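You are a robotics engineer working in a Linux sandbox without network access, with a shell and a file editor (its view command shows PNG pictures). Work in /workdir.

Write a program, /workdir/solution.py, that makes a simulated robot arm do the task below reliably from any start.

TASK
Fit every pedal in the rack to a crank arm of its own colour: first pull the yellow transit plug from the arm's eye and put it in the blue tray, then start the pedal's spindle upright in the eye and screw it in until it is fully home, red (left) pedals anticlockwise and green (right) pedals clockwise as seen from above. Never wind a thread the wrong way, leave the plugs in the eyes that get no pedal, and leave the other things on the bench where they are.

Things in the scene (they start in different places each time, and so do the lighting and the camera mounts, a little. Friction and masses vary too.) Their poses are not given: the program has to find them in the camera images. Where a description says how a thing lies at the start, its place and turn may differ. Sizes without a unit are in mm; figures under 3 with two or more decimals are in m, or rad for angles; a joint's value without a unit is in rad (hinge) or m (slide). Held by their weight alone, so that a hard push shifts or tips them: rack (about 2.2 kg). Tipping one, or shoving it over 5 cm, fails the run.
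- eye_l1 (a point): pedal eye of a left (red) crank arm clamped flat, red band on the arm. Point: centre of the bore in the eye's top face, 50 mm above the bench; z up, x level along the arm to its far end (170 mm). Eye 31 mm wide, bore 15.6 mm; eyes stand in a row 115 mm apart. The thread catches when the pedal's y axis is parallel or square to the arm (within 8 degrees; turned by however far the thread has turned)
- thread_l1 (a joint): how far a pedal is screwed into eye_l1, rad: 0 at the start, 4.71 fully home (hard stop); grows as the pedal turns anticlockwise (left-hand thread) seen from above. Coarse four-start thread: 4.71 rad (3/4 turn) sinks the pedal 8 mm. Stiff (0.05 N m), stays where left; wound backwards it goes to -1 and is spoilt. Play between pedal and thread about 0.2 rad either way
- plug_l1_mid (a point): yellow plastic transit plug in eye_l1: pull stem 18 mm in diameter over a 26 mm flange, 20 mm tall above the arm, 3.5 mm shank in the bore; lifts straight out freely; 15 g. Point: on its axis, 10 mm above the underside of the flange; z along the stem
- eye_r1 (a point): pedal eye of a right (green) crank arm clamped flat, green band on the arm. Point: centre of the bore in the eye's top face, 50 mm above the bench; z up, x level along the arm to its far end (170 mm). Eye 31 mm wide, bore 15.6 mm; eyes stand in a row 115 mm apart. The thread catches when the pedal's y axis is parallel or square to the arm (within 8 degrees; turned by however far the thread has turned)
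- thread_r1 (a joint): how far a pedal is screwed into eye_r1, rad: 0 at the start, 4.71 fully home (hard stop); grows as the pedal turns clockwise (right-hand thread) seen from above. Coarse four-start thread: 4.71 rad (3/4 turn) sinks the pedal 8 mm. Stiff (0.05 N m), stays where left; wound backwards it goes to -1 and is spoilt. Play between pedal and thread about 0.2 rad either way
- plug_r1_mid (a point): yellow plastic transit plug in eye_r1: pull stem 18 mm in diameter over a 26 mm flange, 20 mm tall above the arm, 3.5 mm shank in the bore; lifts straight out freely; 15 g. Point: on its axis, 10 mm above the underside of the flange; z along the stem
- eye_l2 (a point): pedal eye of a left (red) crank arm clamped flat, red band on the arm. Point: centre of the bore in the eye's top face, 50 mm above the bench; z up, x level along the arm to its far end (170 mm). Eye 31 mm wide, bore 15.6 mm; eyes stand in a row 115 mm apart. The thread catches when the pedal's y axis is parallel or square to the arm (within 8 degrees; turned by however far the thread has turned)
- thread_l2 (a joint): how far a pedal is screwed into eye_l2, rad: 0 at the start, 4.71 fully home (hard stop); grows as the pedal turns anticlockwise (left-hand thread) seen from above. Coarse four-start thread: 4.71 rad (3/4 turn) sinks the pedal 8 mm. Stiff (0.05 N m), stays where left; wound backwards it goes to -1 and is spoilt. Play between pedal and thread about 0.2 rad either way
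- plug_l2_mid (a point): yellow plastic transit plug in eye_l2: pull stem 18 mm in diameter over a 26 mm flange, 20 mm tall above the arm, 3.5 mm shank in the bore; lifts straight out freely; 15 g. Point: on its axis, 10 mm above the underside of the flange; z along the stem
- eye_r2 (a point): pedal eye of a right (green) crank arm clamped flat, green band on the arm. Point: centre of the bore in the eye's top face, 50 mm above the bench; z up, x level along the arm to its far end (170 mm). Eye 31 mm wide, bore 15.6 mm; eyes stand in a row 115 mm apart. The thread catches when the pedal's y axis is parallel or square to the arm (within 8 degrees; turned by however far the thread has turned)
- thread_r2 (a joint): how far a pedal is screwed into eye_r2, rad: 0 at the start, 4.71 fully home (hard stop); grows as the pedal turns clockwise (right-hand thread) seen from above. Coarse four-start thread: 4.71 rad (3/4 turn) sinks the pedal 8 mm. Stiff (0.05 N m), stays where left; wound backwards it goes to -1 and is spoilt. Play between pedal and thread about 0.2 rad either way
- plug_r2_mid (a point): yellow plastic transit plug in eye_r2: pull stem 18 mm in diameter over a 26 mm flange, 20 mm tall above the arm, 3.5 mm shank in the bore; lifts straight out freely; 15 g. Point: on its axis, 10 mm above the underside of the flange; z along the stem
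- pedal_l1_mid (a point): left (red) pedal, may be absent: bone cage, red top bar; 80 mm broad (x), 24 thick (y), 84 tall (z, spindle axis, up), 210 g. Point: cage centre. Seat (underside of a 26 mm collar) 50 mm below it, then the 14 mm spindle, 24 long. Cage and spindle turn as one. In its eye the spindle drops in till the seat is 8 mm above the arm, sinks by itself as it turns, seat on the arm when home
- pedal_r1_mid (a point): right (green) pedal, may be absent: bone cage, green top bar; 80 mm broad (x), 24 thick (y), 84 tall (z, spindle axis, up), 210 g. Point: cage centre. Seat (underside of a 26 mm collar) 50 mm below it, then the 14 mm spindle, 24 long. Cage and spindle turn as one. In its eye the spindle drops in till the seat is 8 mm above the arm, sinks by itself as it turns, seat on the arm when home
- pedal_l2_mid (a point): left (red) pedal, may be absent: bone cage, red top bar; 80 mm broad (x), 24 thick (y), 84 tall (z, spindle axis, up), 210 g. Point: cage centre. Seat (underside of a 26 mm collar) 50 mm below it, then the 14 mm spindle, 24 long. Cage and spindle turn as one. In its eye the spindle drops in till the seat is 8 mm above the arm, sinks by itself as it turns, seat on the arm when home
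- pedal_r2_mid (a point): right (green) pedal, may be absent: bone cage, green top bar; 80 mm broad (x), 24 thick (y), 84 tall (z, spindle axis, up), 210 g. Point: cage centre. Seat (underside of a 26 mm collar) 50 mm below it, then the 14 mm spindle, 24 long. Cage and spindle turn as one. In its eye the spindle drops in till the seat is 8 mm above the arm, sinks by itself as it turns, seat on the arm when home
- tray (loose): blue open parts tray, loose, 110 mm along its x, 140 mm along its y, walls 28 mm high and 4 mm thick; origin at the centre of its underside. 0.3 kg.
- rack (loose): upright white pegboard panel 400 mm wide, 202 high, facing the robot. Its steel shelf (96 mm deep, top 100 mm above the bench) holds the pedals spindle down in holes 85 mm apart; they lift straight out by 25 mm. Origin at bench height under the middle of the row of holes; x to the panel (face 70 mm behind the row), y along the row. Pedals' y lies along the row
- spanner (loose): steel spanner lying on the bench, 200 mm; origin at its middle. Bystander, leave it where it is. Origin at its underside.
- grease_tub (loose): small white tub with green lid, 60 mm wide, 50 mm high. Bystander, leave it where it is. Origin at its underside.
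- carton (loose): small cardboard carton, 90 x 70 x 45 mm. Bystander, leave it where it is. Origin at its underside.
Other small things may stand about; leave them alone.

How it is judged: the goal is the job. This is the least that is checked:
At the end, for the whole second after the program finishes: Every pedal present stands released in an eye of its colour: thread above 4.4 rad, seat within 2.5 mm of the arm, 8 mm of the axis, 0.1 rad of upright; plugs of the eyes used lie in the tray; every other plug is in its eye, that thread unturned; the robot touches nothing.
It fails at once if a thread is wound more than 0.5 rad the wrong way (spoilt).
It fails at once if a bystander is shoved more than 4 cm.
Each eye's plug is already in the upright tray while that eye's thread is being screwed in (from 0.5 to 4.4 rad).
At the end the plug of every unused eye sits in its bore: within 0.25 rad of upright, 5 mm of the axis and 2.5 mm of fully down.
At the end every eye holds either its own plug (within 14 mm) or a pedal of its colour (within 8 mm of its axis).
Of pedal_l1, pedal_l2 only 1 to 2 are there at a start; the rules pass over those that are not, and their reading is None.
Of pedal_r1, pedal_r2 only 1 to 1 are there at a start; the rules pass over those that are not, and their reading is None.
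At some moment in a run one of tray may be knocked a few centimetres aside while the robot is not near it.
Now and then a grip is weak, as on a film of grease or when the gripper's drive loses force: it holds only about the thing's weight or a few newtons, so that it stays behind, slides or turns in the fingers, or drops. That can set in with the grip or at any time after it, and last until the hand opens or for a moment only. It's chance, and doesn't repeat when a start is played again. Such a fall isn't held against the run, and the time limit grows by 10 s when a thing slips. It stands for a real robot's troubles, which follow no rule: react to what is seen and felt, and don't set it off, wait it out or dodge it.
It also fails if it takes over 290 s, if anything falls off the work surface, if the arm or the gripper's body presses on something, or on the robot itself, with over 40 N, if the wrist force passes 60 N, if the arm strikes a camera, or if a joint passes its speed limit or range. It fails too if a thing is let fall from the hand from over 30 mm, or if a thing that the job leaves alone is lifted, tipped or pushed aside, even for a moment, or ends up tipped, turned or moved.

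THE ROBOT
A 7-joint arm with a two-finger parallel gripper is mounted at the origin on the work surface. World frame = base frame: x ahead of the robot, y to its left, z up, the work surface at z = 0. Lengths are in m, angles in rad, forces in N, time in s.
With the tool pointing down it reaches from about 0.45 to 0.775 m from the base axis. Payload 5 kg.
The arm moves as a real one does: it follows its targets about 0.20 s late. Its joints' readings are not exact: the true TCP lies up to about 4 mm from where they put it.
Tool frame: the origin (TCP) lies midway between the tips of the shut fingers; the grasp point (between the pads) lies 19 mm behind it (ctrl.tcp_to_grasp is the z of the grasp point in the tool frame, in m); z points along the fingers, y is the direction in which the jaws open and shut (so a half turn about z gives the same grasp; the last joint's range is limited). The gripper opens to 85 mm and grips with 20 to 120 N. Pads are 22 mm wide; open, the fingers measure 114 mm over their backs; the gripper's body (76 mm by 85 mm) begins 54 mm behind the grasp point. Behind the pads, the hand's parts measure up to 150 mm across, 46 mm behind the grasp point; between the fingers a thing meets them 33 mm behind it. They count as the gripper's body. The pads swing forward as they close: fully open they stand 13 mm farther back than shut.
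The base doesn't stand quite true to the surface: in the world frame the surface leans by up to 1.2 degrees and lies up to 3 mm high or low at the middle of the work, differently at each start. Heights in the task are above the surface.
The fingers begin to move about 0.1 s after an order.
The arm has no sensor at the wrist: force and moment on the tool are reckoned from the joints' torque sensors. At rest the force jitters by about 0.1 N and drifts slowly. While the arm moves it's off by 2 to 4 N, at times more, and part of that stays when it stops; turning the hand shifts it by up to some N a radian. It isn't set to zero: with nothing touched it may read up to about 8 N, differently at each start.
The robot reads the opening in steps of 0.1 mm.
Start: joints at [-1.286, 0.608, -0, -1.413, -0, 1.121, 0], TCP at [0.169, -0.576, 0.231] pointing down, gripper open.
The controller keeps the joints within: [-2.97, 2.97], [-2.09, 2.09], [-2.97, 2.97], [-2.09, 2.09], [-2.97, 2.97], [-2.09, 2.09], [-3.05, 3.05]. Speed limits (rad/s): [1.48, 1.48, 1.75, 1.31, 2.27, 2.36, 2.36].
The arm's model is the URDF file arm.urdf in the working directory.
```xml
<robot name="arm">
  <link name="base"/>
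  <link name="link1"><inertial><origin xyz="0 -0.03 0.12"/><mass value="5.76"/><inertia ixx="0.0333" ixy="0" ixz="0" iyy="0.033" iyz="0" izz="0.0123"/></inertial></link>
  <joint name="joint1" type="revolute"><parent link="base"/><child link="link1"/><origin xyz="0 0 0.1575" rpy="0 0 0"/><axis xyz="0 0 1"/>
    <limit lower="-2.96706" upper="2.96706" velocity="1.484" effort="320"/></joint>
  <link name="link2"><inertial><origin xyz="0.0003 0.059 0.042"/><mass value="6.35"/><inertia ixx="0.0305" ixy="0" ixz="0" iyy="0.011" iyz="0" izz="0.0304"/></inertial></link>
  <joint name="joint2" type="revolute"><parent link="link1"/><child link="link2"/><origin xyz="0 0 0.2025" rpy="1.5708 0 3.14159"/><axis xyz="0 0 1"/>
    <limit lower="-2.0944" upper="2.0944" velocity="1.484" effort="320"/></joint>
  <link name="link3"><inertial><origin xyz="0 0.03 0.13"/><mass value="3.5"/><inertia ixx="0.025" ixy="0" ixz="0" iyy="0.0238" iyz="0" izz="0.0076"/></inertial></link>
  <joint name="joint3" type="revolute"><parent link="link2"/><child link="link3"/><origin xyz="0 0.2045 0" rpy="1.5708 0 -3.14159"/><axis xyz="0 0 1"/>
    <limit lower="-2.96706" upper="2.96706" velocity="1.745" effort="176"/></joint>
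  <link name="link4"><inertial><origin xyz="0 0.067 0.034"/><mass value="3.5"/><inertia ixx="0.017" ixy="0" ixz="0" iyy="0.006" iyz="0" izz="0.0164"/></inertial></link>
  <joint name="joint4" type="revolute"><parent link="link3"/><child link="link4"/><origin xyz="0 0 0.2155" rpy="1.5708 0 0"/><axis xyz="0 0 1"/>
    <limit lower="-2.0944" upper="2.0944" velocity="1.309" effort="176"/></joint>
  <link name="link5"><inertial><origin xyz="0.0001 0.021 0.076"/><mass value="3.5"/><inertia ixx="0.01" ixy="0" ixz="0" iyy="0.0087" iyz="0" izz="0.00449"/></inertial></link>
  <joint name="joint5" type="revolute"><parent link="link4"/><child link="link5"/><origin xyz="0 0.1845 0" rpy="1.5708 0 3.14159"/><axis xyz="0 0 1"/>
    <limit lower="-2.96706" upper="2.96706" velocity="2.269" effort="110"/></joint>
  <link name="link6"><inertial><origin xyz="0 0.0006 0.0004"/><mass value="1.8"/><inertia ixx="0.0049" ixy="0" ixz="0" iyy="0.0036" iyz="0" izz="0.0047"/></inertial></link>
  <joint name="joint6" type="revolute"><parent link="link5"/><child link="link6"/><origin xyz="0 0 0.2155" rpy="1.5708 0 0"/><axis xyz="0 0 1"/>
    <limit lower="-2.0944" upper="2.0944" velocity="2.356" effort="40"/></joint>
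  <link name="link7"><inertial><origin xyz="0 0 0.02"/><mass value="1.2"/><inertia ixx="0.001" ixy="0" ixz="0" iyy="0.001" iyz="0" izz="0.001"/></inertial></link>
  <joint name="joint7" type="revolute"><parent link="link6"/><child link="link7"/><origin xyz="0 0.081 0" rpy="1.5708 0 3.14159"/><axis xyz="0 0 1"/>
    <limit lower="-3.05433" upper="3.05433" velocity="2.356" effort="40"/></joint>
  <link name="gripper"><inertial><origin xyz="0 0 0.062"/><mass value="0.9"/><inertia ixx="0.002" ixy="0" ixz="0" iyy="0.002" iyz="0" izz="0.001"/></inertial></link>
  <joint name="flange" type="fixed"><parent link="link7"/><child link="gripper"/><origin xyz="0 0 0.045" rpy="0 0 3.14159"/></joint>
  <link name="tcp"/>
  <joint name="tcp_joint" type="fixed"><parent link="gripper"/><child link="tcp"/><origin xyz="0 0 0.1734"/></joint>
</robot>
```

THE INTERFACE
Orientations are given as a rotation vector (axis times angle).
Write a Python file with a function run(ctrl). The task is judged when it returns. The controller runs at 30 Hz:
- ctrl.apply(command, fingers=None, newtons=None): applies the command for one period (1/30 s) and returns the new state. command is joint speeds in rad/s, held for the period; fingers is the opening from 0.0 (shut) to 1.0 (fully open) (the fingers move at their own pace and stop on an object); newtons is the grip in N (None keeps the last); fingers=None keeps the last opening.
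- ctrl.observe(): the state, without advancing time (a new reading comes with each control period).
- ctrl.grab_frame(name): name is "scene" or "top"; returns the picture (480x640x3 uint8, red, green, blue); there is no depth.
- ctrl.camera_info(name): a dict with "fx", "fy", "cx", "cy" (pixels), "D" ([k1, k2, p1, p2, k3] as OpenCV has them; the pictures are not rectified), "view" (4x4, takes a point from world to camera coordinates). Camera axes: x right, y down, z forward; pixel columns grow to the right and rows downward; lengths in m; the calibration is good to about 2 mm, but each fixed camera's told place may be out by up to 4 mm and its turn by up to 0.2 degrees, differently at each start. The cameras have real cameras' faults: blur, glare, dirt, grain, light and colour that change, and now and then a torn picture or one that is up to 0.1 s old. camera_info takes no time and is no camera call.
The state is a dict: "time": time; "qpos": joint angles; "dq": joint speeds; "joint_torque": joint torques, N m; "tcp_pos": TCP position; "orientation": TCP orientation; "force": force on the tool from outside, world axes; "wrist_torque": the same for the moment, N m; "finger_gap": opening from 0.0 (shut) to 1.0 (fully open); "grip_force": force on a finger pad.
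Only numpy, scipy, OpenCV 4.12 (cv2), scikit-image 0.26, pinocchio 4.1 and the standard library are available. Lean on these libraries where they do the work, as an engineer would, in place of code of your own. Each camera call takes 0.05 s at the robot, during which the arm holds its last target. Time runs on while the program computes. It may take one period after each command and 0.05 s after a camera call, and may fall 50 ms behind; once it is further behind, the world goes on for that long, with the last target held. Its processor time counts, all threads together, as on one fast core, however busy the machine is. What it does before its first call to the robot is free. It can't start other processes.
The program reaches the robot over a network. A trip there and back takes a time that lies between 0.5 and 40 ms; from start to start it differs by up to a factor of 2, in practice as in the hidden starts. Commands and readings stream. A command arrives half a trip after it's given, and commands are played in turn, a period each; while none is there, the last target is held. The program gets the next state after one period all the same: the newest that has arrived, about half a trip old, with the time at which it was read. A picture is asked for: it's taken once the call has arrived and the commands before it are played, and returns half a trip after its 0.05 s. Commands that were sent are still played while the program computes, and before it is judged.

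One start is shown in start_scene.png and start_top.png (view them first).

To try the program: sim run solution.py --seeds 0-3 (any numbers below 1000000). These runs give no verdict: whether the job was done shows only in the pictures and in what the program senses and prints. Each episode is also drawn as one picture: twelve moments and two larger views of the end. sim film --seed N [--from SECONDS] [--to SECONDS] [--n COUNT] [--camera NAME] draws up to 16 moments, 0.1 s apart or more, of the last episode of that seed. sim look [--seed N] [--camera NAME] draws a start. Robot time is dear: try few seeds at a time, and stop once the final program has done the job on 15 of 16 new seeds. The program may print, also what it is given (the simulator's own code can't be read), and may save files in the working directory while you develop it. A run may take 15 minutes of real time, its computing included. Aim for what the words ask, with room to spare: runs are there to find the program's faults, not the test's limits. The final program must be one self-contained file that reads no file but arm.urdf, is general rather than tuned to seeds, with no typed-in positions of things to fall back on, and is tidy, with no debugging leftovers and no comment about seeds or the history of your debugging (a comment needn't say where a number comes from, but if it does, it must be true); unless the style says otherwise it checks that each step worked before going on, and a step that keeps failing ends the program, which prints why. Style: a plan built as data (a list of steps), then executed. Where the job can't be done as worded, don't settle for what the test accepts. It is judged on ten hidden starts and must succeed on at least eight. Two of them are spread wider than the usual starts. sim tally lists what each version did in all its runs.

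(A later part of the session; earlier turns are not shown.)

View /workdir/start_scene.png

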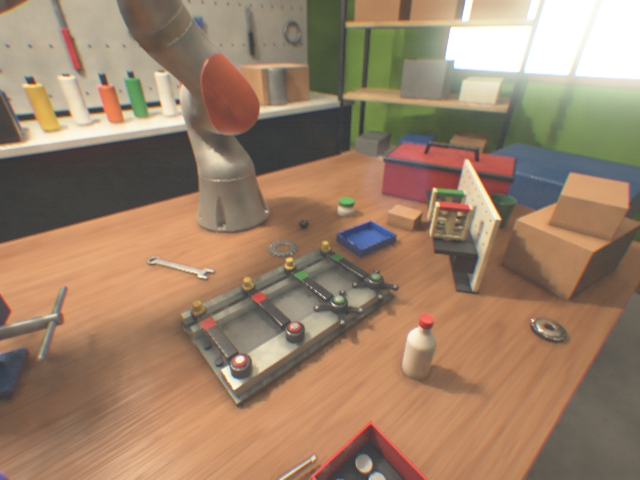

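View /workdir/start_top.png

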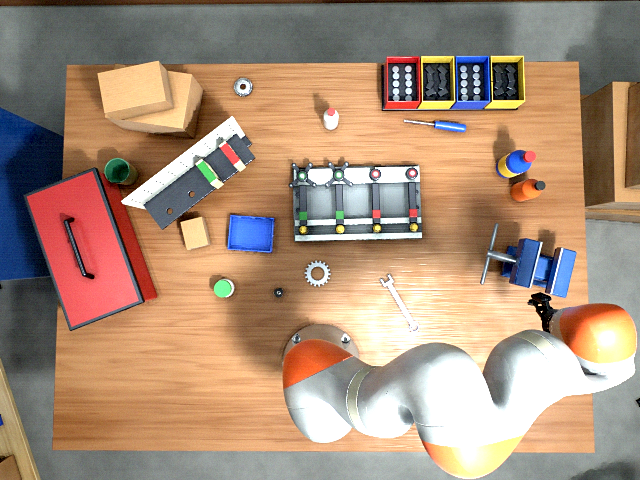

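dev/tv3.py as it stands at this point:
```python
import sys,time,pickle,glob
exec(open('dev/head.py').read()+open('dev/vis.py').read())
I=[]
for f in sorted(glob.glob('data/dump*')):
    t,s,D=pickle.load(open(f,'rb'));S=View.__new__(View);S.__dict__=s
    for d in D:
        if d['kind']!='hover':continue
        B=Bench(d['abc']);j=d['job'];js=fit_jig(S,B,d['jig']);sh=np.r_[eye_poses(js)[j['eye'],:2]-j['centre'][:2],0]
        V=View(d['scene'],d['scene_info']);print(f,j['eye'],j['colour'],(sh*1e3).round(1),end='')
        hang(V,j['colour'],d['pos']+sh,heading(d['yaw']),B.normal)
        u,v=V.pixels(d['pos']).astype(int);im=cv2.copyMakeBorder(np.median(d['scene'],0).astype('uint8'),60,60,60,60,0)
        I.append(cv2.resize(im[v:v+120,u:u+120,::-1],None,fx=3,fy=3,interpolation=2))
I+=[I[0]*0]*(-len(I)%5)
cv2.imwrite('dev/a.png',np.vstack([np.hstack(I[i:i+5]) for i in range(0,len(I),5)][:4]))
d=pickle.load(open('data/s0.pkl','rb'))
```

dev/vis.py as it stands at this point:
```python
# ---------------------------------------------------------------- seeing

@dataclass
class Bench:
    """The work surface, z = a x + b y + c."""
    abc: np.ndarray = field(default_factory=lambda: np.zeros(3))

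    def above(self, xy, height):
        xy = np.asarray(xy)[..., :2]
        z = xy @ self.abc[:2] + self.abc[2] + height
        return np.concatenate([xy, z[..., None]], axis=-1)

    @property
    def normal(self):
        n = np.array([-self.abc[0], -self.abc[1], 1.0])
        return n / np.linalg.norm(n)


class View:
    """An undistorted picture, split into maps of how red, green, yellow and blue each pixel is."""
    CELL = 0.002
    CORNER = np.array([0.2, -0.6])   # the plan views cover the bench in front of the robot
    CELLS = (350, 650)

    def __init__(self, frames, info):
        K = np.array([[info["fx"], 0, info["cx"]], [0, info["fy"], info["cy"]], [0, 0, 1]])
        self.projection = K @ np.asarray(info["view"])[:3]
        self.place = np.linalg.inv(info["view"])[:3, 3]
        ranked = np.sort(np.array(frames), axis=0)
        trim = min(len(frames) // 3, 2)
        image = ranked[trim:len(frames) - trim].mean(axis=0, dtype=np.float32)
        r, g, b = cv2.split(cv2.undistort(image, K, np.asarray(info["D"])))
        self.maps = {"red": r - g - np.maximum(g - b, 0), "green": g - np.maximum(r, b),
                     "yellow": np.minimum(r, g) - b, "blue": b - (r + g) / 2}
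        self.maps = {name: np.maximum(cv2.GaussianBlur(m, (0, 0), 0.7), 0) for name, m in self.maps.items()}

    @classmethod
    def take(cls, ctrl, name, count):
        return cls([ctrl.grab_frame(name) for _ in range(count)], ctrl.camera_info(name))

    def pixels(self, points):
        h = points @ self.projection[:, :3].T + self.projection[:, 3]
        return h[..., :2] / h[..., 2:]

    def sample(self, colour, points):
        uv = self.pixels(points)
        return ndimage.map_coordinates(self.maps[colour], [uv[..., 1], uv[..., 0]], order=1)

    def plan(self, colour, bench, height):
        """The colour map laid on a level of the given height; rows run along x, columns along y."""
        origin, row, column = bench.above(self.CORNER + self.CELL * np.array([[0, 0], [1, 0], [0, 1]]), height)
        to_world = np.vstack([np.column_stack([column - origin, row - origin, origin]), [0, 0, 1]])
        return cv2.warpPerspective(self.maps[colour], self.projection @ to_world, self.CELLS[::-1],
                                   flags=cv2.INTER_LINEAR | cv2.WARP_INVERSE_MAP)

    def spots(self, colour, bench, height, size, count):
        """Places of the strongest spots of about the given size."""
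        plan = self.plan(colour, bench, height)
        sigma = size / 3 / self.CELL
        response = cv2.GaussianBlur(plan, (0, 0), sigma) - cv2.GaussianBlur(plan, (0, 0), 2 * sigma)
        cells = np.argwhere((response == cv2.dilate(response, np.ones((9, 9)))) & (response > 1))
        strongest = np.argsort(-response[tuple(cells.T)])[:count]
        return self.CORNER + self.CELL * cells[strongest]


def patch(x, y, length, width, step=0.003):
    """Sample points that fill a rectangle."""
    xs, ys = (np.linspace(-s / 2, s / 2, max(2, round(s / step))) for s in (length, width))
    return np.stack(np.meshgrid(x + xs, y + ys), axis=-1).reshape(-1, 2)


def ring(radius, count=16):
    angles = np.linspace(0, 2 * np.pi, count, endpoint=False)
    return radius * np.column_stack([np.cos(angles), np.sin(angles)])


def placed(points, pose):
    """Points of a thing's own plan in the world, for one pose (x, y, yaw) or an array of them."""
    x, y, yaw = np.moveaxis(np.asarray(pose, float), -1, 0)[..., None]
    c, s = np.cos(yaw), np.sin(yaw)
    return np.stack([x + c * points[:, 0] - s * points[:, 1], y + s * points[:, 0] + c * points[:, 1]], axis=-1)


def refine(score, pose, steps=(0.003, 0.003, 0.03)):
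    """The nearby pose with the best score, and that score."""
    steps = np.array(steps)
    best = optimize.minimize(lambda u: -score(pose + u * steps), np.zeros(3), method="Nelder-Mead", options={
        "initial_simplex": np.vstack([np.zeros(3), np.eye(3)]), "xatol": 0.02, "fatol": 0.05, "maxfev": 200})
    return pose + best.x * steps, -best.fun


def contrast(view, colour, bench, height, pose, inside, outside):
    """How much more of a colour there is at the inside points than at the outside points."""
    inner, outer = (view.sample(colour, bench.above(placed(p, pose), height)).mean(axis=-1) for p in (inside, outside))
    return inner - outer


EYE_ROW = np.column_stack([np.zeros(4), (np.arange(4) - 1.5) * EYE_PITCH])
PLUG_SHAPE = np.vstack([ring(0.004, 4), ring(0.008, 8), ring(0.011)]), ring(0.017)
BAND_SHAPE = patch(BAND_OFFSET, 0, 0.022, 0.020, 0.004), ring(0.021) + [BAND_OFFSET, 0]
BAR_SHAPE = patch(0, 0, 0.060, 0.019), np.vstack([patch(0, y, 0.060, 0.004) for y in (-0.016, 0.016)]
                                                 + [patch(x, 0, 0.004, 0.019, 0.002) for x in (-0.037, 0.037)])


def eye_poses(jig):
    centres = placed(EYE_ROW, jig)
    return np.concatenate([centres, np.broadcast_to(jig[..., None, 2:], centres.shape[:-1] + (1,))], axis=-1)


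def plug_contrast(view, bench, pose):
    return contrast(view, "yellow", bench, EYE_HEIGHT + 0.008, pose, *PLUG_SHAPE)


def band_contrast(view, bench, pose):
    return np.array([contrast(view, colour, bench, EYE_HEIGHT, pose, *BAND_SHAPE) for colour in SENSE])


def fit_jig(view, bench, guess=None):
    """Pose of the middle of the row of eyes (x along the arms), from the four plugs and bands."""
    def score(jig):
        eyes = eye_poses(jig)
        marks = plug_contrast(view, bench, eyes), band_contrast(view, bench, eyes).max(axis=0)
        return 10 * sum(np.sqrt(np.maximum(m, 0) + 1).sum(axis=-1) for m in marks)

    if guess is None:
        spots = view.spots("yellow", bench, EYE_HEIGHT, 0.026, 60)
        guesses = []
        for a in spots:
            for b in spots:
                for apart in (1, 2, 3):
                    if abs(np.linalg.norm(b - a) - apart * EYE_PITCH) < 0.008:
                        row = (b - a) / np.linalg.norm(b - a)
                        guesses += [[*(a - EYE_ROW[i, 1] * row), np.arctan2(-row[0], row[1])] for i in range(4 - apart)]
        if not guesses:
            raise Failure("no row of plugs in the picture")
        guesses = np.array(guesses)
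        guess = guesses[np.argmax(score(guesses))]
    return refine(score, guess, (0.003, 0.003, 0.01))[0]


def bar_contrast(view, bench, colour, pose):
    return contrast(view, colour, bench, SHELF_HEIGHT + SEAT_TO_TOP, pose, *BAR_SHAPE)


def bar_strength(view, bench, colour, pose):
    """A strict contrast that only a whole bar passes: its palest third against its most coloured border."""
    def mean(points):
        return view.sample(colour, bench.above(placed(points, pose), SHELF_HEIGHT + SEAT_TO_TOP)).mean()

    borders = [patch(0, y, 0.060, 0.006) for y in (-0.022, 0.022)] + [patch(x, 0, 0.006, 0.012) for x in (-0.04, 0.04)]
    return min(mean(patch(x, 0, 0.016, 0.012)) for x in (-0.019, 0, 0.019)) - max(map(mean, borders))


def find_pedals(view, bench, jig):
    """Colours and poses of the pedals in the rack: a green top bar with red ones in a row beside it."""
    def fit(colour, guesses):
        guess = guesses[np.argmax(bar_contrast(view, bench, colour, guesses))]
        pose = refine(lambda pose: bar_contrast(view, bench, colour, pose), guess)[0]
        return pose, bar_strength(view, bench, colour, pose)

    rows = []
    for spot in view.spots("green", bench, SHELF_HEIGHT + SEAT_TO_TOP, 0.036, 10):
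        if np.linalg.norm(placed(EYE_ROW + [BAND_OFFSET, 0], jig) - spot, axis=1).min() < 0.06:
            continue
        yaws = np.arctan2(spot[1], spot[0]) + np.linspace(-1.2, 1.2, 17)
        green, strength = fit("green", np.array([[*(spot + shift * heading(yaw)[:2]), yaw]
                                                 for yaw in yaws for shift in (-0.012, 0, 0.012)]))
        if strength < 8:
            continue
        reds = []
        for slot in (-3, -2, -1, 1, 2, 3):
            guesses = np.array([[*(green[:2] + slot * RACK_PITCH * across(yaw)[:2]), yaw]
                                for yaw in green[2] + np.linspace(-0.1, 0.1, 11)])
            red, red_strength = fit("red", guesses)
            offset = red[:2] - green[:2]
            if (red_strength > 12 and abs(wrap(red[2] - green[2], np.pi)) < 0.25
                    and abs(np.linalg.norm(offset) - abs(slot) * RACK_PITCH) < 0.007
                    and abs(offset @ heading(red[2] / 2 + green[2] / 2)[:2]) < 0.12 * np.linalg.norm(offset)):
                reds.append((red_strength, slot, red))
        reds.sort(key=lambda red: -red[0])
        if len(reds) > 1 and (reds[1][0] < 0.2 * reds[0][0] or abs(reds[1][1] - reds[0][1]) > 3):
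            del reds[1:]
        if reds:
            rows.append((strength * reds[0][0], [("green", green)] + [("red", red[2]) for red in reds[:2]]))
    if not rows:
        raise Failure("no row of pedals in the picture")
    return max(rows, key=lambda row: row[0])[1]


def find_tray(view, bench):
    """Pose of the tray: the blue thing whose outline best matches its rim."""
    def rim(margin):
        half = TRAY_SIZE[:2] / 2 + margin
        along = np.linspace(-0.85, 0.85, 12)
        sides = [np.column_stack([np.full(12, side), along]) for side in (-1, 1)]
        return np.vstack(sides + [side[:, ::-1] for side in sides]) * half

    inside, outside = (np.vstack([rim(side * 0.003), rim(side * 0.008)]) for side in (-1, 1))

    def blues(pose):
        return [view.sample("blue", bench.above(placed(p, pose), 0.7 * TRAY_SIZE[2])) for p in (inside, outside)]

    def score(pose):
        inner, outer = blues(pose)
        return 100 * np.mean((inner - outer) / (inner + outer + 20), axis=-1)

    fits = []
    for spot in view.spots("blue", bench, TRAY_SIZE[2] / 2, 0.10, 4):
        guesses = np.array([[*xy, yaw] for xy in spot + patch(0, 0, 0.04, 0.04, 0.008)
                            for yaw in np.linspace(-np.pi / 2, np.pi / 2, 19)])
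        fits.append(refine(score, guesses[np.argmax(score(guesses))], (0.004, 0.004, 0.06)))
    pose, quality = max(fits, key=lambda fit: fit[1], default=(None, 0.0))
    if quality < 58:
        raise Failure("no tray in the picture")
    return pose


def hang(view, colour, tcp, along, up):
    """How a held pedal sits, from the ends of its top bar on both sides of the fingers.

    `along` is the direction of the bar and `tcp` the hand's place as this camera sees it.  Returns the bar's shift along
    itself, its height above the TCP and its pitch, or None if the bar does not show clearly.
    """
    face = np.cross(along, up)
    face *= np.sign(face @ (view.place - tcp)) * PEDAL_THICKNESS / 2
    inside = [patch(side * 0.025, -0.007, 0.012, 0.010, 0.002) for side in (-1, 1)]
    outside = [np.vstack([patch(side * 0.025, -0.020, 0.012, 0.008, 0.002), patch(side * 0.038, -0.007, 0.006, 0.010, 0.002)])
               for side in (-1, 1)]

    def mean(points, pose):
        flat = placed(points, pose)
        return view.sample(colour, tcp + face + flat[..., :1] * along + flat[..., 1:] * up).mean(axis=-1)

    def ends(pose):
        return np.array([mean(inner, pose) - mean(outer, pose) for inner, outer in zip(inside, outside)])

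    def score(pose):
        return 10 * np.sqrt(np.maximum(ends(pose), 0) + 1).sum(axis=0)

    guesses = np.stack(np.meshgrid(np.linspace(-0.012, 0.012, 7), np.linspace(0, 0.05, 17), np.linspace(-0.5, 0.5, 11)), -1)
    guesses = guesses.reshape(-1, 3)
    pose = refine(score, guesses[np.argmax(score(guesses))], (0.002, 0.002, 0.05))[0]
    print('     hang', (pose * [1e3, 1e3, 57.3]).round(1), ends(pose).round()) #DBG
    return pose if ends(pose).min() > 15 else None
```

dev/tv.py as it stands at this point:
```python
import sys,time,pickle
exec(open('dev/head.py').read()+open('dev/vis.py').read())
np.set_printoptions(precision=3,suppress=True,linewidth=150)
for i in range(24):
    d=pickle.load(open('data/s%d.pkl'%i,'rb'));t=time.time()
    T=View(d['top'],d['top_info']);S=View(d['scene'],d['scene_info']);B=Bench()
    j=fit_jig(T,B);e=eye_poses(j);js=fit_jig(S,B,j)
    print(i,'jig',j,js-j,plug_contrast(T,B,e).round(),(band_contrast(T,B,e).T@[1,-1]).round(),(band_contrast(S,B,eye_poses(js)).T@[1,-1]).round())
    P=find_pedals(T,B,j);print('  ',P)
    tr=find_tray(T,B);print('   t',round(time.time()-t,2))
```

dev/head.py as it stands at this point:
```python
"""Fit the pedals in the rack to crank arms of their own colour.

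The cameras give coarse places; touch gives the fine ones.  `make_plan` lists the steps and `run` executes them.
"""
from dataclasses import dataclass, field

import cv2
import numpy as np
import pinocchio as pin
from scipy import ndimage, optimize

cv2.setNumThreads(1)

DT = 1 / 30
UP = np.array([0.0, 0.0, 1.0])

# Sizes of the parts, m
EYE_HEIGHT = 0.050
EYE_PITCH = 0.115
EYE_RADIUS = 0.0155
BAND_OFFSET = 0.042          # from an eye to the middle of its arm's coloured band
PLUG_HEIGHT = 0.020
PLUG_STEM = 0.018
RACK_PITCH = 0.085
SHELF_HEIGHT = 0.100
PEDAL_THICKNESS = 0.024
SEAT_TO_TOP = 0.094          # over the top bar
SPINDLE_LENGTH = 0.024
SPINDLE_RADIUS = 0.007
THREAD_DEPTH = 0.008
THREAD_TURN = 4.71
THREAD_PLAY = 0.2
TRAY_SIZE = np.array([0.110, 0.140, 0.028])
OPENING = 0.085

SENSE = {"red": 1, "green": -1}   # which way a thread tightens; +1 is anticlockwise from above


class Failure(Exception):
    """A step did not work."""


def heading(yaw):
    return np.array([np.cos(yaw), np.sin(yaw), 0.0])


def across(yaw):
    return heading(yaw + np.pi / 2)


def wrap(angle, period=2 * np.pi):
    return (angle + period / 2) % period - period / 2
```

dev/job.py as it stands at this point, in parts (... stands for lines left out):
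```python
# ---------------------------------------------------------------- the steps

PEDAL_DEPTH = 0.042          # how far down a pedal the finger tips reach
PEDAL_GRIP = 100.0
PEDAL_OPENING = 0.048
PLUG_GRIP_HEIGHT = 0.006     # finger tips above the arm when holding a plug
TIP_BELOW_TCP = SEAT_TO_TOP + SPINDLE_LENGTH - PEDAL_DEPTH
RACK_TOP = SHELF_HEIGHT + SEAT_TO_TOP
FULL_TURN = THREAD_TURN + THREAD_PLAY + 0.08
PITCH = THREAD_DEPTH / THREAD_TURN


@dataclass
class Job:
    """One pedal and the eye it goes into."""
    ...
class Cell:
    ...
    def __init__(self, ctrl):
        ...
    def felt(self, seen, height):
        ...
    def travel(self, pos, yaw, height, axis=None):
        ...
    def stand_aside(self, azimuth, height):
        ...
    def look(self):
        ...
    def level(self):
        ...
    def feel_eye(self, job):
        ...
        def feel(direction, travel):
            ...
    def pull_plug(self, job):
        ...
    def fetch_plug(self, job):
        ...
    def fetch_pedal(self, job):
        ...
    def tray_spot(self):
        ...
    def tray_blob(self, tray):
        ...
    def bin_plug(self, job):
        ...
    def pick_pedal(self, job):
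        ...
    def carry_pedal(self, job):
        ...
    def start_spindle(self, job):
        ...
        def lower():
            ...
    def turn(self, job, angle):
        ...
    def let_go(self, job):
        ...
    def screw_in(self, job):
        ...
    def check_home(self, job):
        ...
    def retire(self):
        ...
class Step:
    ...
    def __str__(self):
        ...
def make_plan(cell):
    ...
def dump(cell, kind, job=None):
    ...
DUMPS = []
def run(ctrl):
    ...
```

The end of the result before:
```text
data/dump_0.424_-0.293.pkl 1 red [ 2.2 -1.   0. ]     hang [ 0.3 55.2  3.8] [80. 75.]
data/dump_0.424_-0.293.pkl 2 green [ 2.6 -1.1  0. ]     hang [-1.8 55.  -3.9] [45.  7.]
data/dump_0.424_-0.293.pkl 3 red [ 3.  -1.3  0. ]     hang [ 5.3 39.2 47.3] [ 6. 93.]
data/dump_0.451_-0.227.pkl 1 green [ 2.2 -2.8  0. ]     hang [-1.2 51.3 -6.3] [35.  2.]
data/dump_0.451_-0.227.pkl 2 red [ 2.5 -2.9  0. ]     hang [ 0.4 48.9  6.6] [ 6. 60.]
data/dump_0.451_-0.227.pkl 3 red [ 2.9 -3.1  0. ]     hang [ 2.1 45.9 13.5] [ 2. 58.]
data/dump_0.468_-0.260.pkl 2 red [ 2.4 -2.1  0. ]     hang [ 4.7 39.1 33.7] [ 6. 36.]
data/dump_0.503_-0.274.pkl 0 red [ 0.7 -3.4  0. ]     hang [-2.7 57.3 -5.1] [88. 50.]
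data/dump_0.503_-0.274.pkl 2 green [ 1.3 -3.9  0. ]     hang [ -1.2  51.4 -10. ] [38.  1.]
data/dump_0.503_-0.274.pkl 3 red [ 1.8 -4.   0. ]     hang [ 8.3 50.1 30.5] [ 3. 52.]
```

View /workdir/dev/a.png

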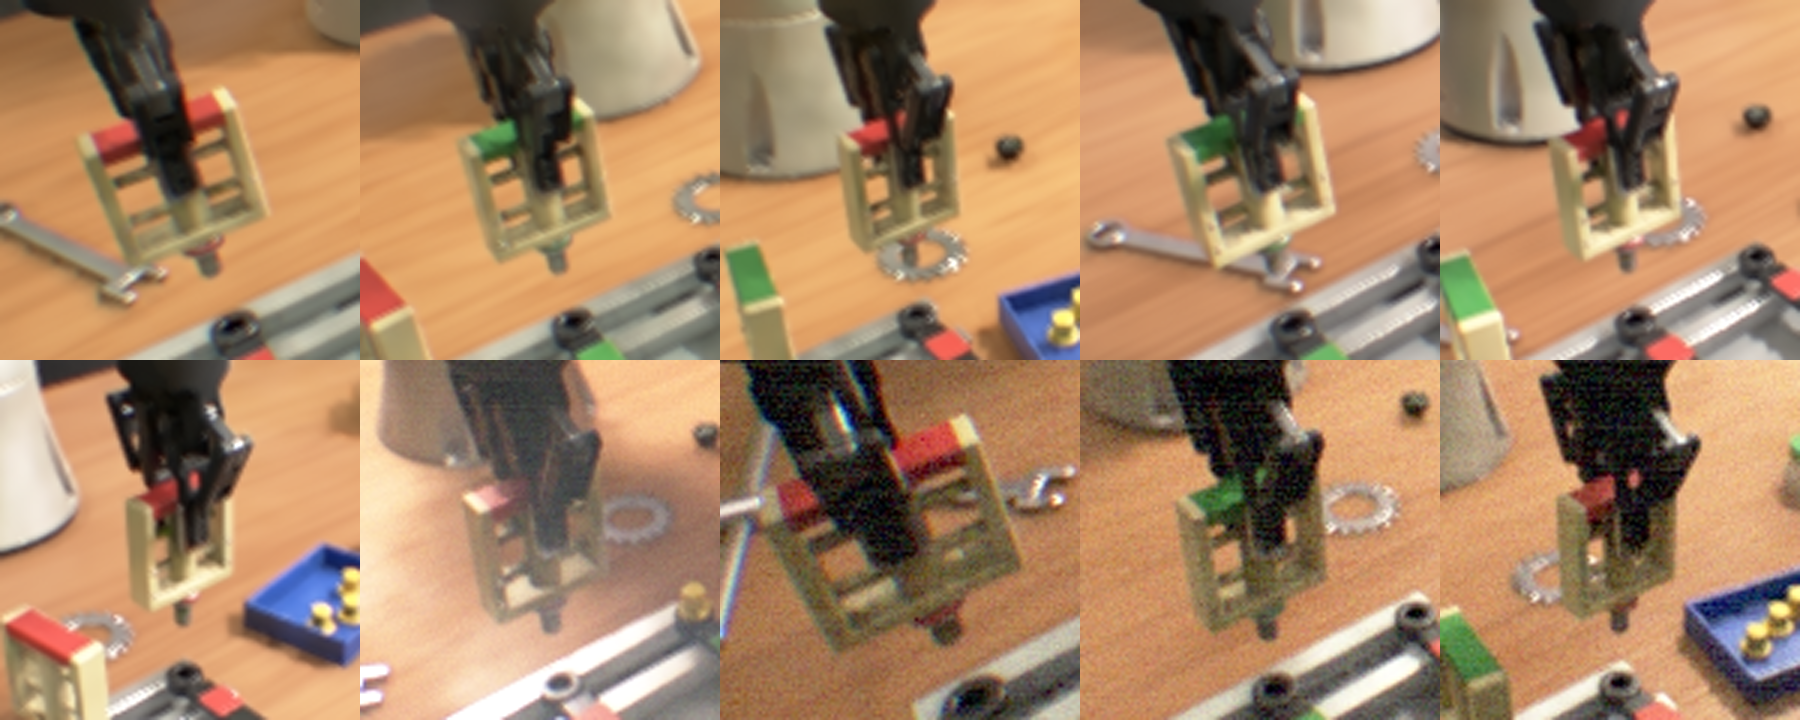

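```bash
cd /workdir; python3 - <<'E'
s=open('dev/vis.py').read()
s=s[:s.index('def hang')]+'''def bar_height(view, colour, foot, along, up):
    """Height of a pedal's top above a point on its axis, from the end of its bar nearer the camera; None if unclear."""
    along, face = (v * np.sign(v @ (view.place - foot)) for v in (along, np.cross(along, up)))
    top, flank = patch(0.023, 0, 0.014, 0.020), patch(0.023, -0.007, 0.014, 0.010)
    points = np.vstack([top @ [along, face], flank @ [along, up] + face * PEDAL_THICKNESS / 2])
    heights = np.arange(-0.015, 0.065, 0.0005)
    amount = view.sample(colour, foot + points + heights[:, None, None] * up).mean(axis=1)
    amount -= np.percentile(amount, 25)
    weights = np.maximum(amount - 0.7 * amount.max(), 0)
    print('     bar', round(1e3 * weights @ heights / weights.sum(), 1), round(amount.max())) #DBG
    if amount.max() < 12 or np.ptp(heights[weights > 0]) > 0.025:
        return None
    return weights @ heights / weights.sum()


'''
open('dev/vis.py','w').write(s)
E
sed -i 's/hang(V/bar_height(V/' dev/tv3.py; python3 dev/tv3.py
python3 - <<'E'
import pickle,numpy as np,cv2
d=pickle.load(open('/workdir/data/s2.pkl','rb'))
cv2.imwrite('/workdir/dev/a.png',cv2.resize(np.hstack([np.median(d['scene'],0).astype('uint8')[220:480,0:260,::-1],np.median(d['top'],0).astype('uint8')[100:360,360:620,::-1]]),None,fx=3,fy=3))
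E
```

View /workdir/dev/a.png

```text
data/dump_0.424_-0.293.pkl 1 red [ 2.2 -1.   0. ]     bar 45.7 78
data/dump_0.424_-0.293.pkl 2 green [ 2.6 -1.1  0. ]     bar 45.7 38
data/dump_0.424_-0.293.pkl 3 red [ 3.  -1.3  0. ]     bar 48.5 82
data/dump_0.451_-0.227.pkl 1 green [ 2.2 -2.8  0. ]     bar 45.1 27
data/dump_0.451_-0.227.pkl 2 red [ 2.5 -2.9  0. ]     bar 47.2 57
data/dump_0.451_-0.227.pkl 3 red [ 2.9 -3.1  0. ]     bar 49.6 65
data/dump_0.468_-0.260.pkl 2 red [ 2.4 -2.1  0. ]     bar 47.8 31
data/dump_0.503_-0.274.pkl 0 red [ 0.7 -3.4  0. ]     bar 47.9 83
data/dump_0.503_-0.274.pkl 2 green [ 1.3 -3.9  0. ]     bar 43.5 30
data/dump_0.503_-0.274.pkl 3 red [ 1.8 -4.   0. ]     bar 49.2 53
```

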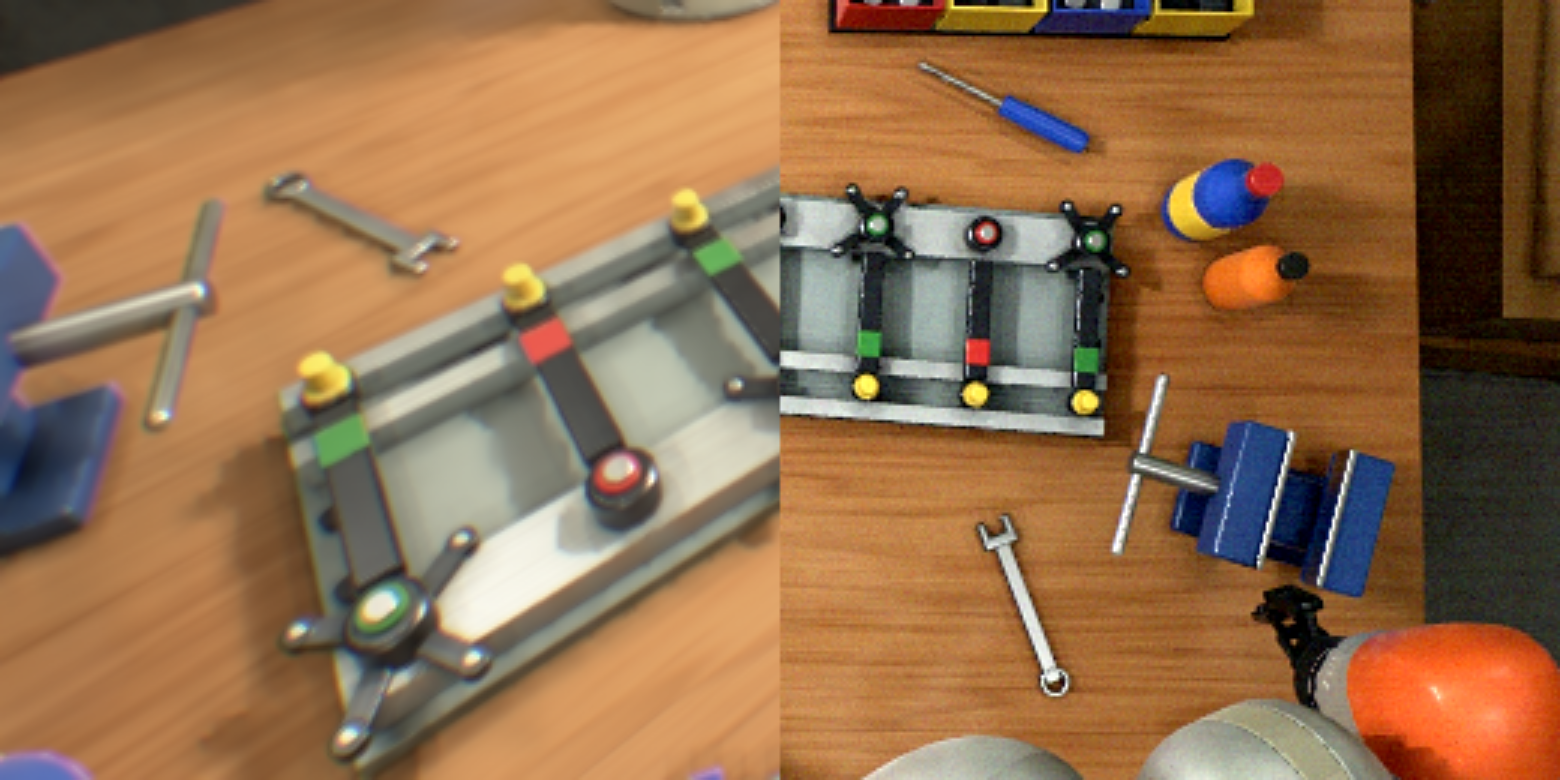

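```bash
cd /workdir; python3 - <<'E'
import pickle,numpy as np,cv2
d=pickle.load(open('/workdir/data/s2.pkl','rb'))
def P(n):
    I=d[n+'_info'];return np.array([[I['fx'],0,I['cx']],[0,I['fy'],I['cy']],[0,0,1]])@I['view'][:3]
for s,t in (((157,420),(1163,378)),((212,205),(1117,550)),((200,293),(1138,463))):
    X=cv2.triangulatePoints(P('scene'),P('top'),np.array([s[0]/3,s[1]/3+220.]),np.array([(t[0]-780)/3+360,t[1]/3+100.]));print((X[:3]/X[3]).T)
E
```

```text
[[ 0.43491609 -0.53022646  0.09504594]]
[[ 0.26077723 -0.48200971  0.09467963]]
[[ 0.34857066 -0.50167163  0.09743001]]
```

```bash
cd /workdir; python3 - <<'E'
s=open('dev/vis.py').read()
a=s.index('def bar_contrast');b=s.index('def find_tray')
s=s[:a]+'''def bar_contrast(view, bench, colour, pose):
    return contrast(view, colour, bench, RACK_TOP, pose, *BAR_SHAPE)


def bar_strength(view, colour, top, yaw, flanks=True):
    """A strict contrast that only a whole top bar passes: its palest third against its most coloured border."""
    def mean(points):
        return view.sample(colour, top[..., None, :] + points @ [heading(yaw), across(yaw)]).mean(axis=-1)

    borders = [patch(x, 0, 0.006, 0.012) for x in (-0.039, 0.039)]
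    if flanks:
        borders += [patch(0, y, 0.060, 0.006) for y in (-0.022, 0.022)]
    thirds = [patch(x, 0, 0.016, 0.012) for x in (-0.019, 0, 0.019)]
    return np.min([mean(p) for p in thirds], axis=0) - np.max([mean(p) for p in borders], axis=0)


def fit_bar(view, bench, colour, xy, yaws, height=RACK_TOP):
    """Pose and strength of the top bar nearest a place."""
    def score(pose):
        return contrast(view, colour, bench, height, pose, *BAR_SHAPE)

    guesses = np.array([[*(xy + shift * heading(yaw)[:2]), yaw] for yaw in yaws for shift in (-0.01, 0, 0.01)])
    pose = refine(score, guesses[np.argmax(score(guesses))])[0]
    return pose, bar_strength(view, colour, bench.above(pose, height), pose[2])


def shelf_rim(margin):
    """Points along the front and the ends of the rack's shelf."""
    front = np.column_stack([np.full(40, SHELF_FRONT - margin), np.linspace(-0.17, 0.17, 40)])
    ends = [np.column_stack([np.linspace(-0.02, 0.04, 14), np.full(14, side * (SHELF_HALF_LENGTH + margin))])
            for side in (-1, 1)]
    return np.vstack([front] + ends)


def fit_rack(view, bench, guess=None):
    """Pose of the rack, from the pedals' top bars and the edge of its dark shelf."""
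    inside, outside = (np.vstack([shelf_rim(side * 0.002), shelf_rim(side * 0.006)]) for side in (-1, 1))

    def score(rack):
        bars = np.max([bar_contrast(view, bench, colour, row_poses(SLOT_ROW, rack)) for colour in SENSE], axis=0)
        edge = contrast(view, "light", bench, SHELF_HEIGHT, rack, outside, inside)
        return 10 * (np.sqrt(np.maximum(bars, 0) + 9).sum(axis=-1) + 2 * np.sqrt(np.maximum(edge, 0) + 9))

    if guess is None:
        bars = [fit_bar(view, bench, colour, spot, np.arctan2(spot[1], spot[0]) + np.linspace(-1.2, 1.2, 17))
                for colour in SENSE for spot in view.spots(colour, bench, RACK_TOP, 0.036, 12)]
        guesses = np.array([[*(bar[:2] - slot[1] * across(yaw)[:2]), yaw] for bar, strength in bars if strength > 15
                            for slot in SLOT_ROW for yaw in bar[2] + np.linspace(-0.08, 0.08, 9)])
        if not len(guesses):
            raise Failure("no pedal in the picture")
        guess = guesses[np.argmax(score(guesses))]
    return refine(score, guess, (0.002, 0.002, 0.01))[0]


def find_pedals(top, scene, bench, rack):
    """Colour and slot of each pedal in the rack.  Both cameras vote, as glare can bleach a bar in either."""
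    slots = bench.above(row_poses(SLOT_ROW, rack), RACK_TOP)
    nearby = patch(0, 0, 0.016, 0.020, 0.003) @ [heading(rack[2]), UP]
    votes = {colour: np.maximum(bar_strength(top, colour, slots, rack[2]), 0)
             + np.maximum(bar_strength(scene, colour, slots[:, None] + nearby, rack[2], False).max(axis=1), 0)
             for colour in SENSE}
    print('     votes', {c: v.round() for c, v in votes.items()}) #DBG
    green = np.argmax(votes["green"])
    reds = [i for i in np.argsort(-votes["red"]) if i != green and votes["red"][i] > 20][:2]
    if votes["green"][green] < 10 or not reds:
        raise Failure("the rack does not show a green pedal and a red one")
    return [("green", green)] + [("red", i) for i in reds]


'''+s[b:]
s=s.replace('''def eye_poses(jig):
    centres = placed(EYE_ROW, jig)
    return np.concatenate([centres, np.broadcast_to(jig[..., None, 2:], centres.shape[:-1] + (1,))], axis=-1)
''','''def row_poses(row, pose):
    """Poses of the eyes of a jig, or of the slots of a rack."""
    centres = placed(row, pose)
    return np.concatenate([centres, np.broadcast_to(pose[..., None, 2:], centres.shape[:-1] + (1,))], axis=-1)
''').replace("eye_poses(jig)","row_poses(EYE_ROW, jig)")
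s=s.replace("PLUG_SHAPE = ","SLOT_ROW = np.column_stack([np.zeros(4), (np.arange(4) - 1.5) * RACK_PITCH])\nPLUG_SHAPE = ")
s=s.replace('''"blue": b - (r + g) / 2}''','''"blue": b - (r + g) / 2, "light": r}''').replace("how red, green, yellow and blue each","how red, green, yellow, blue and light each")
open('dev/vis.py','w').write(s)
h=open('dev/head.py').read()
h=h.replace("SPINDLE_LENGTH =","RACK_TOP = SHELF_HEIGHT + SEAT_TO_TOP\nSPINDLE_LENGTH =").replace("PEDAL_THICKNESS =","SHELF_FRONT = -0.026\nSHELF_HALF_LENGTH = 0.178\nPEDAL_THICKNESS =").replace("PLUG_HEIGHT = 0.020\n","").replace("SPINDLE_RADIUS = 0.007\n","")
open('dev/head.py','w').write(h)
E
cat > dev/tv.py <<'E'
import sys,time,pickle
exec(open('dev/head.py').read()+open('dev/vis.py').read())
np.set_printoptions(precision=3,suppress=True,linewidth=150)
for i in range(24):
    d=pickle.load(open('data/s%d.pkl'%i,'rb'));t=time.time()
    T=View(d['top'],d['top_info']);S=View(d['scene'],d['scene_info']);B=Bench()
    r=fit_rack(T,B);P=find_pedals(T,S,B,r);sl=row_poses(SLOT_ROW,r);t=time.time()-t
    print(i,r,[(c,int(k),((fit_bar(T,B,c,sl[k,:2],[r[2]])[0]-sl[k])*[1e3,1e3,57]).round(1)) for c,k in P],round(t,2))
    for c,k in P:
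        F=[f.copy() for f in d['top']]
        uv=T.pixels(B.above(placed(patch(0,0,.08,.028,1),sl[k]),RACK_TOP))
        for f in F: cv2.fillConvexPoly(f,cv2.convexHull(uv.round().astype('int32')),(255,255,255))
        T2=View(F,d['top_info']);r2=fit_rack(T2,B)
        import io,contextlib
        with contextlib.redirect_stdout(io.StringIO()):
            try:P2=find_pedals(T2,S,B,r2)
            except Failure:P2=[]
        print('        wiped',c,k,sorted(P2)==sorted(P),((row_poses(SLOT_ROW,r2)[k]-sl[k])*1e3)[:2].round(1),end='')
    print()
E
python3 dev/tv.py
```

```text
     votes {'red': array([  0.,   0.,   0., 118.], dtype=float32), 'green': array([ 1.,  0., 88.,  0.], dtype=float32)}
0 [0.552 0.325 0.563] [('green', 2, array([4.3, 2.2, 0.4])), ('red', 3, array([3.8, 1.7, 0.8]))] 0.37
        wiped green 2 False [-126.9  221.7]        wiped red 3 False [ 47.  -71.6]
     votes {'red': array([  0.,   0.,  27., 159.], dtype=float32), 'green': array([ 2., 71.,  0.,  0.], dtype=float32)}
1 [0.616 0.237 0.716] [('green', 1, array([5. , 4.4, 0.6])), ('red', 3, array([4.2, 2.8, 0.3])), ('red', 2, array([ 1. ,  0.1, -2.4]))] 0.32
        wiped green 1 True [-0.7 -0.4]        wiped red 3 True [-2.3 -1.1]        wiped red 2 True [-0.4 -0.5]
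     votes {'red': array([234.,   0.,   0., 132.], dtype=float32), 'green': array([  0., 141.,   0.,   0.], dtype=float32)}
2 [0.584 0.219 0.487] [('green', 1, array([ 2. ,  1.7, -0.8])), ('red', 0, array([ 1.9,  0.5, -0.2])), ('red', 3, array([3.2, 2.4, 0.2]))] 0.33
        wiped green 1 True [-0.8 -0.5]        wiped red 0 True [-2.2 -0.7]        wiped red 3 True [-2.9 -1.4]
     votes {'red': array([180.,   0.,   0., 115.], dtype=float32), 'green': array([  0.,   0., 113.,   0.], dtype=float32)}
3 [0.587 0.231 0.424] [('green', 2, array([2.9, 0.5, 0.6])), ('red', 0, array([ 2.5,  0.3, -1.3])), ('red', 3, array([ 3.4, -0. , -0.7]))] 0.31
        wiped green 2 True [-1.  -0.2]        wiped red 0 True [13.3  6.3]        wiped red 3 True [-1.8 -0.6]
     votes {'red': array([  0., 234.,   1.,   8.], dtype=float32), 'green': array([150.,   0.,   0.,   0.], dtype=float32)}
4 [0.462 0.245 0.69 ] [('green', 0, array([ 1.8,  0.8, -0.7])), ('red', 1, array([ 2.8,  1.6, -0.7]))] 0.29
        wiped green 0 True [-1.1 -0.8]        wiped red 1 True [-1.  -0.5]
     votes {'red': array([  0., 141.,   0., 112.], dtype=float32), 'green': array([90.,  0.,  0.,  0.], dtype=float32)}
5 [0.567 0.22  0.375] [('green', 0, array([ 3.5,  0.9, -0.1])), ('red', 1, array([ 4. ,  0.8, -0.5])), ('red', 3, array([ 4.6,  0.7, -0.1]))] 0.32
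        wiped green 0 True [-1.5 -0.5]        wiped red 1 True [-0.7  0.1]        wiped red 3 True [-3.2 -0.9]
     votes {'red': array([  0., 233.,   3.,   0.], dtype=float32), 'green': array([128.,   0.,   0.,   0.], dtype=float32)}
6 [0.548 0.167 0.603] [('green', 0, array([ 3.4,  1.8, -0.2])), ('red', 1, array([ 3.7,  2.2, -0.4]))] 0.32
        wiped green 0 True [-1.  -0.5]        wiped red 1 True [-0.8 -0.4]
     votes {'red': array([  1.,   0., 178., 181.], dtype=float32), 'green': array([ 0., 96.,  0.,  0.], dtype=float32)}
7 [0.564 0.241 0.673] [('green', 1, array([4.1, 2.4, 1.1])), ('red', 3, array([0.6, 0.8, 0.8])), ('red', 2, array([1.8, 2.2, 1.6]))] 0.29
        wiped green 1 True [-1.1 -0.5]        wiped red 3 True [-3.1 -2.1]        wiped red 2 True [-0.8 -0.9]
     votes {'red': array([240.,   0.,   0.,   0.], dtype=float32), 'green': array([  0.,  15., 113.,   0.], dtype=float32)}
8 [0.502 0.329 0.618] [('green', 2, array([ 3. ,  1.4, -0.9])), ('red', 0, array([ 1.3,  1.1, -0.5]))] 0.32
        wiped green 2 True [-1.4 -0.7]        wiped red 0 True [-2.3 -2.2]
     votes {'red': array([102.,   0.,  81.,   0.], dtype=float32), 'green': array([ 0.,  0.,  0., 41.], dtype=float32)}
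9 [0.558 0.17  0.625] [('green', 3, array([ 4.,  2., -3.])), ('red', 0, array([ 4.3,  2.9, -0.1])), ('red', 2, array([ 3.4,  4.4, -4.8]))] 0.32
        wiped green 3 True [-1.6 -0.3]        wiped red 0 True [-0.8 -0.3]        wiped red 2 True [-0.4 -0.9]
     votes {'red': array([178.,   0.,   0.,   0.], dtype=float32), 'green': array([  0., 112.,   0.,   0.], dtype=float32)}
10 [0.577 0.228 0.395] [('green', 1, array([ 4.9,  1.2, -0.3])), ('red', 0, array([4.4, 1. , 0.1]))] 0.31
        wiped green 1 True [-0.8  0. ]        wiped red 0 True [-1.9 -0.6]
     votes {'red': array([  0.,   0.,   0., 130.], dtype=float32), 'green': array([ 0.,  0., 80.,  0.], dtype=float32)}
11 [0.519 0.236 0.563] [('green', 2, array([ 1.5,  0.6, -0.9])), ('red', 3, array([ 1.8,  0.6, -0.1]))] 0.26
        wiped green 2 True [-0.2 -0.1]        wiped red 3 True [-1.  -0.1]
     votes {'red': array([  0., 190., 172.,   0.], dtype=float32), 'green': array([  0.,   0.,   0., 135.], dtype=float32)}
12 [0.558 0.201 0.479] [('green', 3, array([3.2, 0.5, 0.3])), ('red', 1, array([3.1, 2.9, 0. ])), ('red', 2, array([2.4, 1.6, 0.1]))] 0.31
        wiped green 3 True [-1.2 -0.3]        wiped red 1 True [-0.3 -0.5]        wiped red 2 True [-0.3 -0.3]
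     votes {'red': array([  0.,   0., 165.,   0.], dtype=float32), 'green': array([  0.,   0.,   0., 100.], dtype=float32)}
13 [0.515 0.244 0.045] [('green', 3, array([-1.5, -0.9,  3.3])), ('red', 2, array([ 3. , -0.3,  3. ]))] 0.34
        wiped green 3 False [ 263.5 -480.6]        wiped red 2 False [-27.2 253.3]
     votes {'red': array([  0.,   1., 225.,   0.], dtype=float32), 'green': array([  0.,   0.,   0., 140.], dtype=float32)}
14 [0.482 0.204 0.305] [('green', 3, array([-1.8, -1.3, -0.7])), ('red', 2, array([-3.3, -0.3, -0.8]))] 0.32
        wiped green 3 True [3.9 1.4]        wiped red 2 False [-63.9 243. ]
     votes {'red': array([170.,   0., 162.,   0.], dtype=float32), 'green': array([  0., 102.,   0.,   0.], dtype=float32)}
15 [0.476 0.283 0.472] [('green', 1, array([4. , 1.3, 0.1])), ('red', 0, array([ 3.7,  2.5, -0.1])), ('red', 2, array([4. , 1.5, 0.6]))] 0.29
        wiped green 1 True [-0.4  0. ]        wiped red 0 True [-1.3 -1. ]        wiped red 2 True [-0.3  0.1]
     votes {'red': array([  0.,   0.,   0., 156.], dtype=float32), 'green': array([85.,  0.,  0.,  0.], dtype=float32)}
16 [0.539 0.253 0.299] [('green', 0, array([5.1, 2.5, 0.3])), ('red', 3, array([4.5, 0.7, 0.3]))] 0.31
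        wiped green 0 True [-1.  -0.8]        wiped red 3 True [-2.1 -0.4]
     votes {'red': array([178.,   0., 157.,   1.], dtype=float32), 'green': array([  0., 123.,   0.,   0.], dtype=float32)}
17 [0.601 0.289 0.078] [('green', 1, array([ 3.8, -0.5, -1.1])), ('red', 0, array([ 2.7, -0.7, -0.8])), ('red', 2, array([ 4. , -0.4, -1.4]))] 0.27
        wiped green 1 True [-0.9  0.1]        wiped red 0 True [-1.9  0.1]        wiped red 2 True [-1.   0.2]
     votes {'red': array([  0., 162., 160.,   0.], dtype=float32), 'green': array([108.,   0.,   0.,   0.], dtype=float32)}
18 [0.571 0.229 0.69 ] [('green', 0, array([2.4, 1.3, 0.1])), ('red', 1, array([ 1.6,  1.7, -0.3])), ('red', 2, array([ 1. ,  1.7, -1. ]))] 0.27
        wiped green 0 True [-0.9 -0.5]        wiped red 1 True [-0.5 -0.3]        wiped red 2 True [-0.4 -0.5]
     votes {'red': array([241.,   0.,   0.,   0.], dtype=float32), 'green': array([  0.,   0.,   0., 109.], dtype=float32)}
19 [0.518 0.328 0.446] [('green', 3, array([4. , 0.8, 0.3])), ('red', 0, array([3.6, 1.7, 0. ]))] 0.31
        wiped green 3 True [-2.8 -0.3]        wiped red 0 True [-1.8 -1.2]
     votes {'red': array([219.,   2., 205.,   0.], dtype=float32), 'green': array([  0.,   0.,   0., 123.], dtype=float32)}
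20 [0.638 0.165 0.077] [('green', 3, array([ 1.4, -0.5,  0.4])), ('red', 0, array([2.1, 0.5, 0.3])), ('red', 2, array([ 1.7,  0.4, -0.1]))] 0.29
        wiped green 3 True [-2.  0.]        wiped red 0 True [-2.5 -0.4]        wiped red 2 True [-1.5 -0.2]
     votes {'red': array([  0.,   0.,   0., 186.], dtype=float32), 'green': array([  0.,   0., 109.,   0.], dtype=float32)}
21 [0.539 0.253 0.446] [('green', 2, array([-1.5, -0.7, -1.7])), ('red', 3, array([ 0.5, -0. , -1.3]))] 0.28
        wiped green 2 False [-88.7 234.1]        wiped red 3 False [ 295.2 -384.2]
     votes {'red': array([  0.,   0., 217.,   0.], dtype=float32), 'green': array([79.,  0.,  0.,  0.], dtype=float32)}
22 [0.507 0.275 0.384] [('green', 0, array([-7.7, -3.1, -2.8])), ('red', 2, array([ 1.6, -0.5, -3.4]))] 0.28
        wiped green 0 False [11.7  4.3]        wiped red 2 False [ 298.4 -508.2]
     votes {'red': array([207.,   0.,   0.,   0.], dtype=float32), 'green': array([ 0.,  0.,  0., 56.], dtype=float32)}
23 [0.597 0.172 0.167] [('green', 3, array([-9.7, -1.8,  2.4])), ('red', 0, array([3.4, 1.2, 2.1]))] 0.33
        wiped green 3 True [9.6 1. ]        wiped red 0 False [-86.6 485.2]
```

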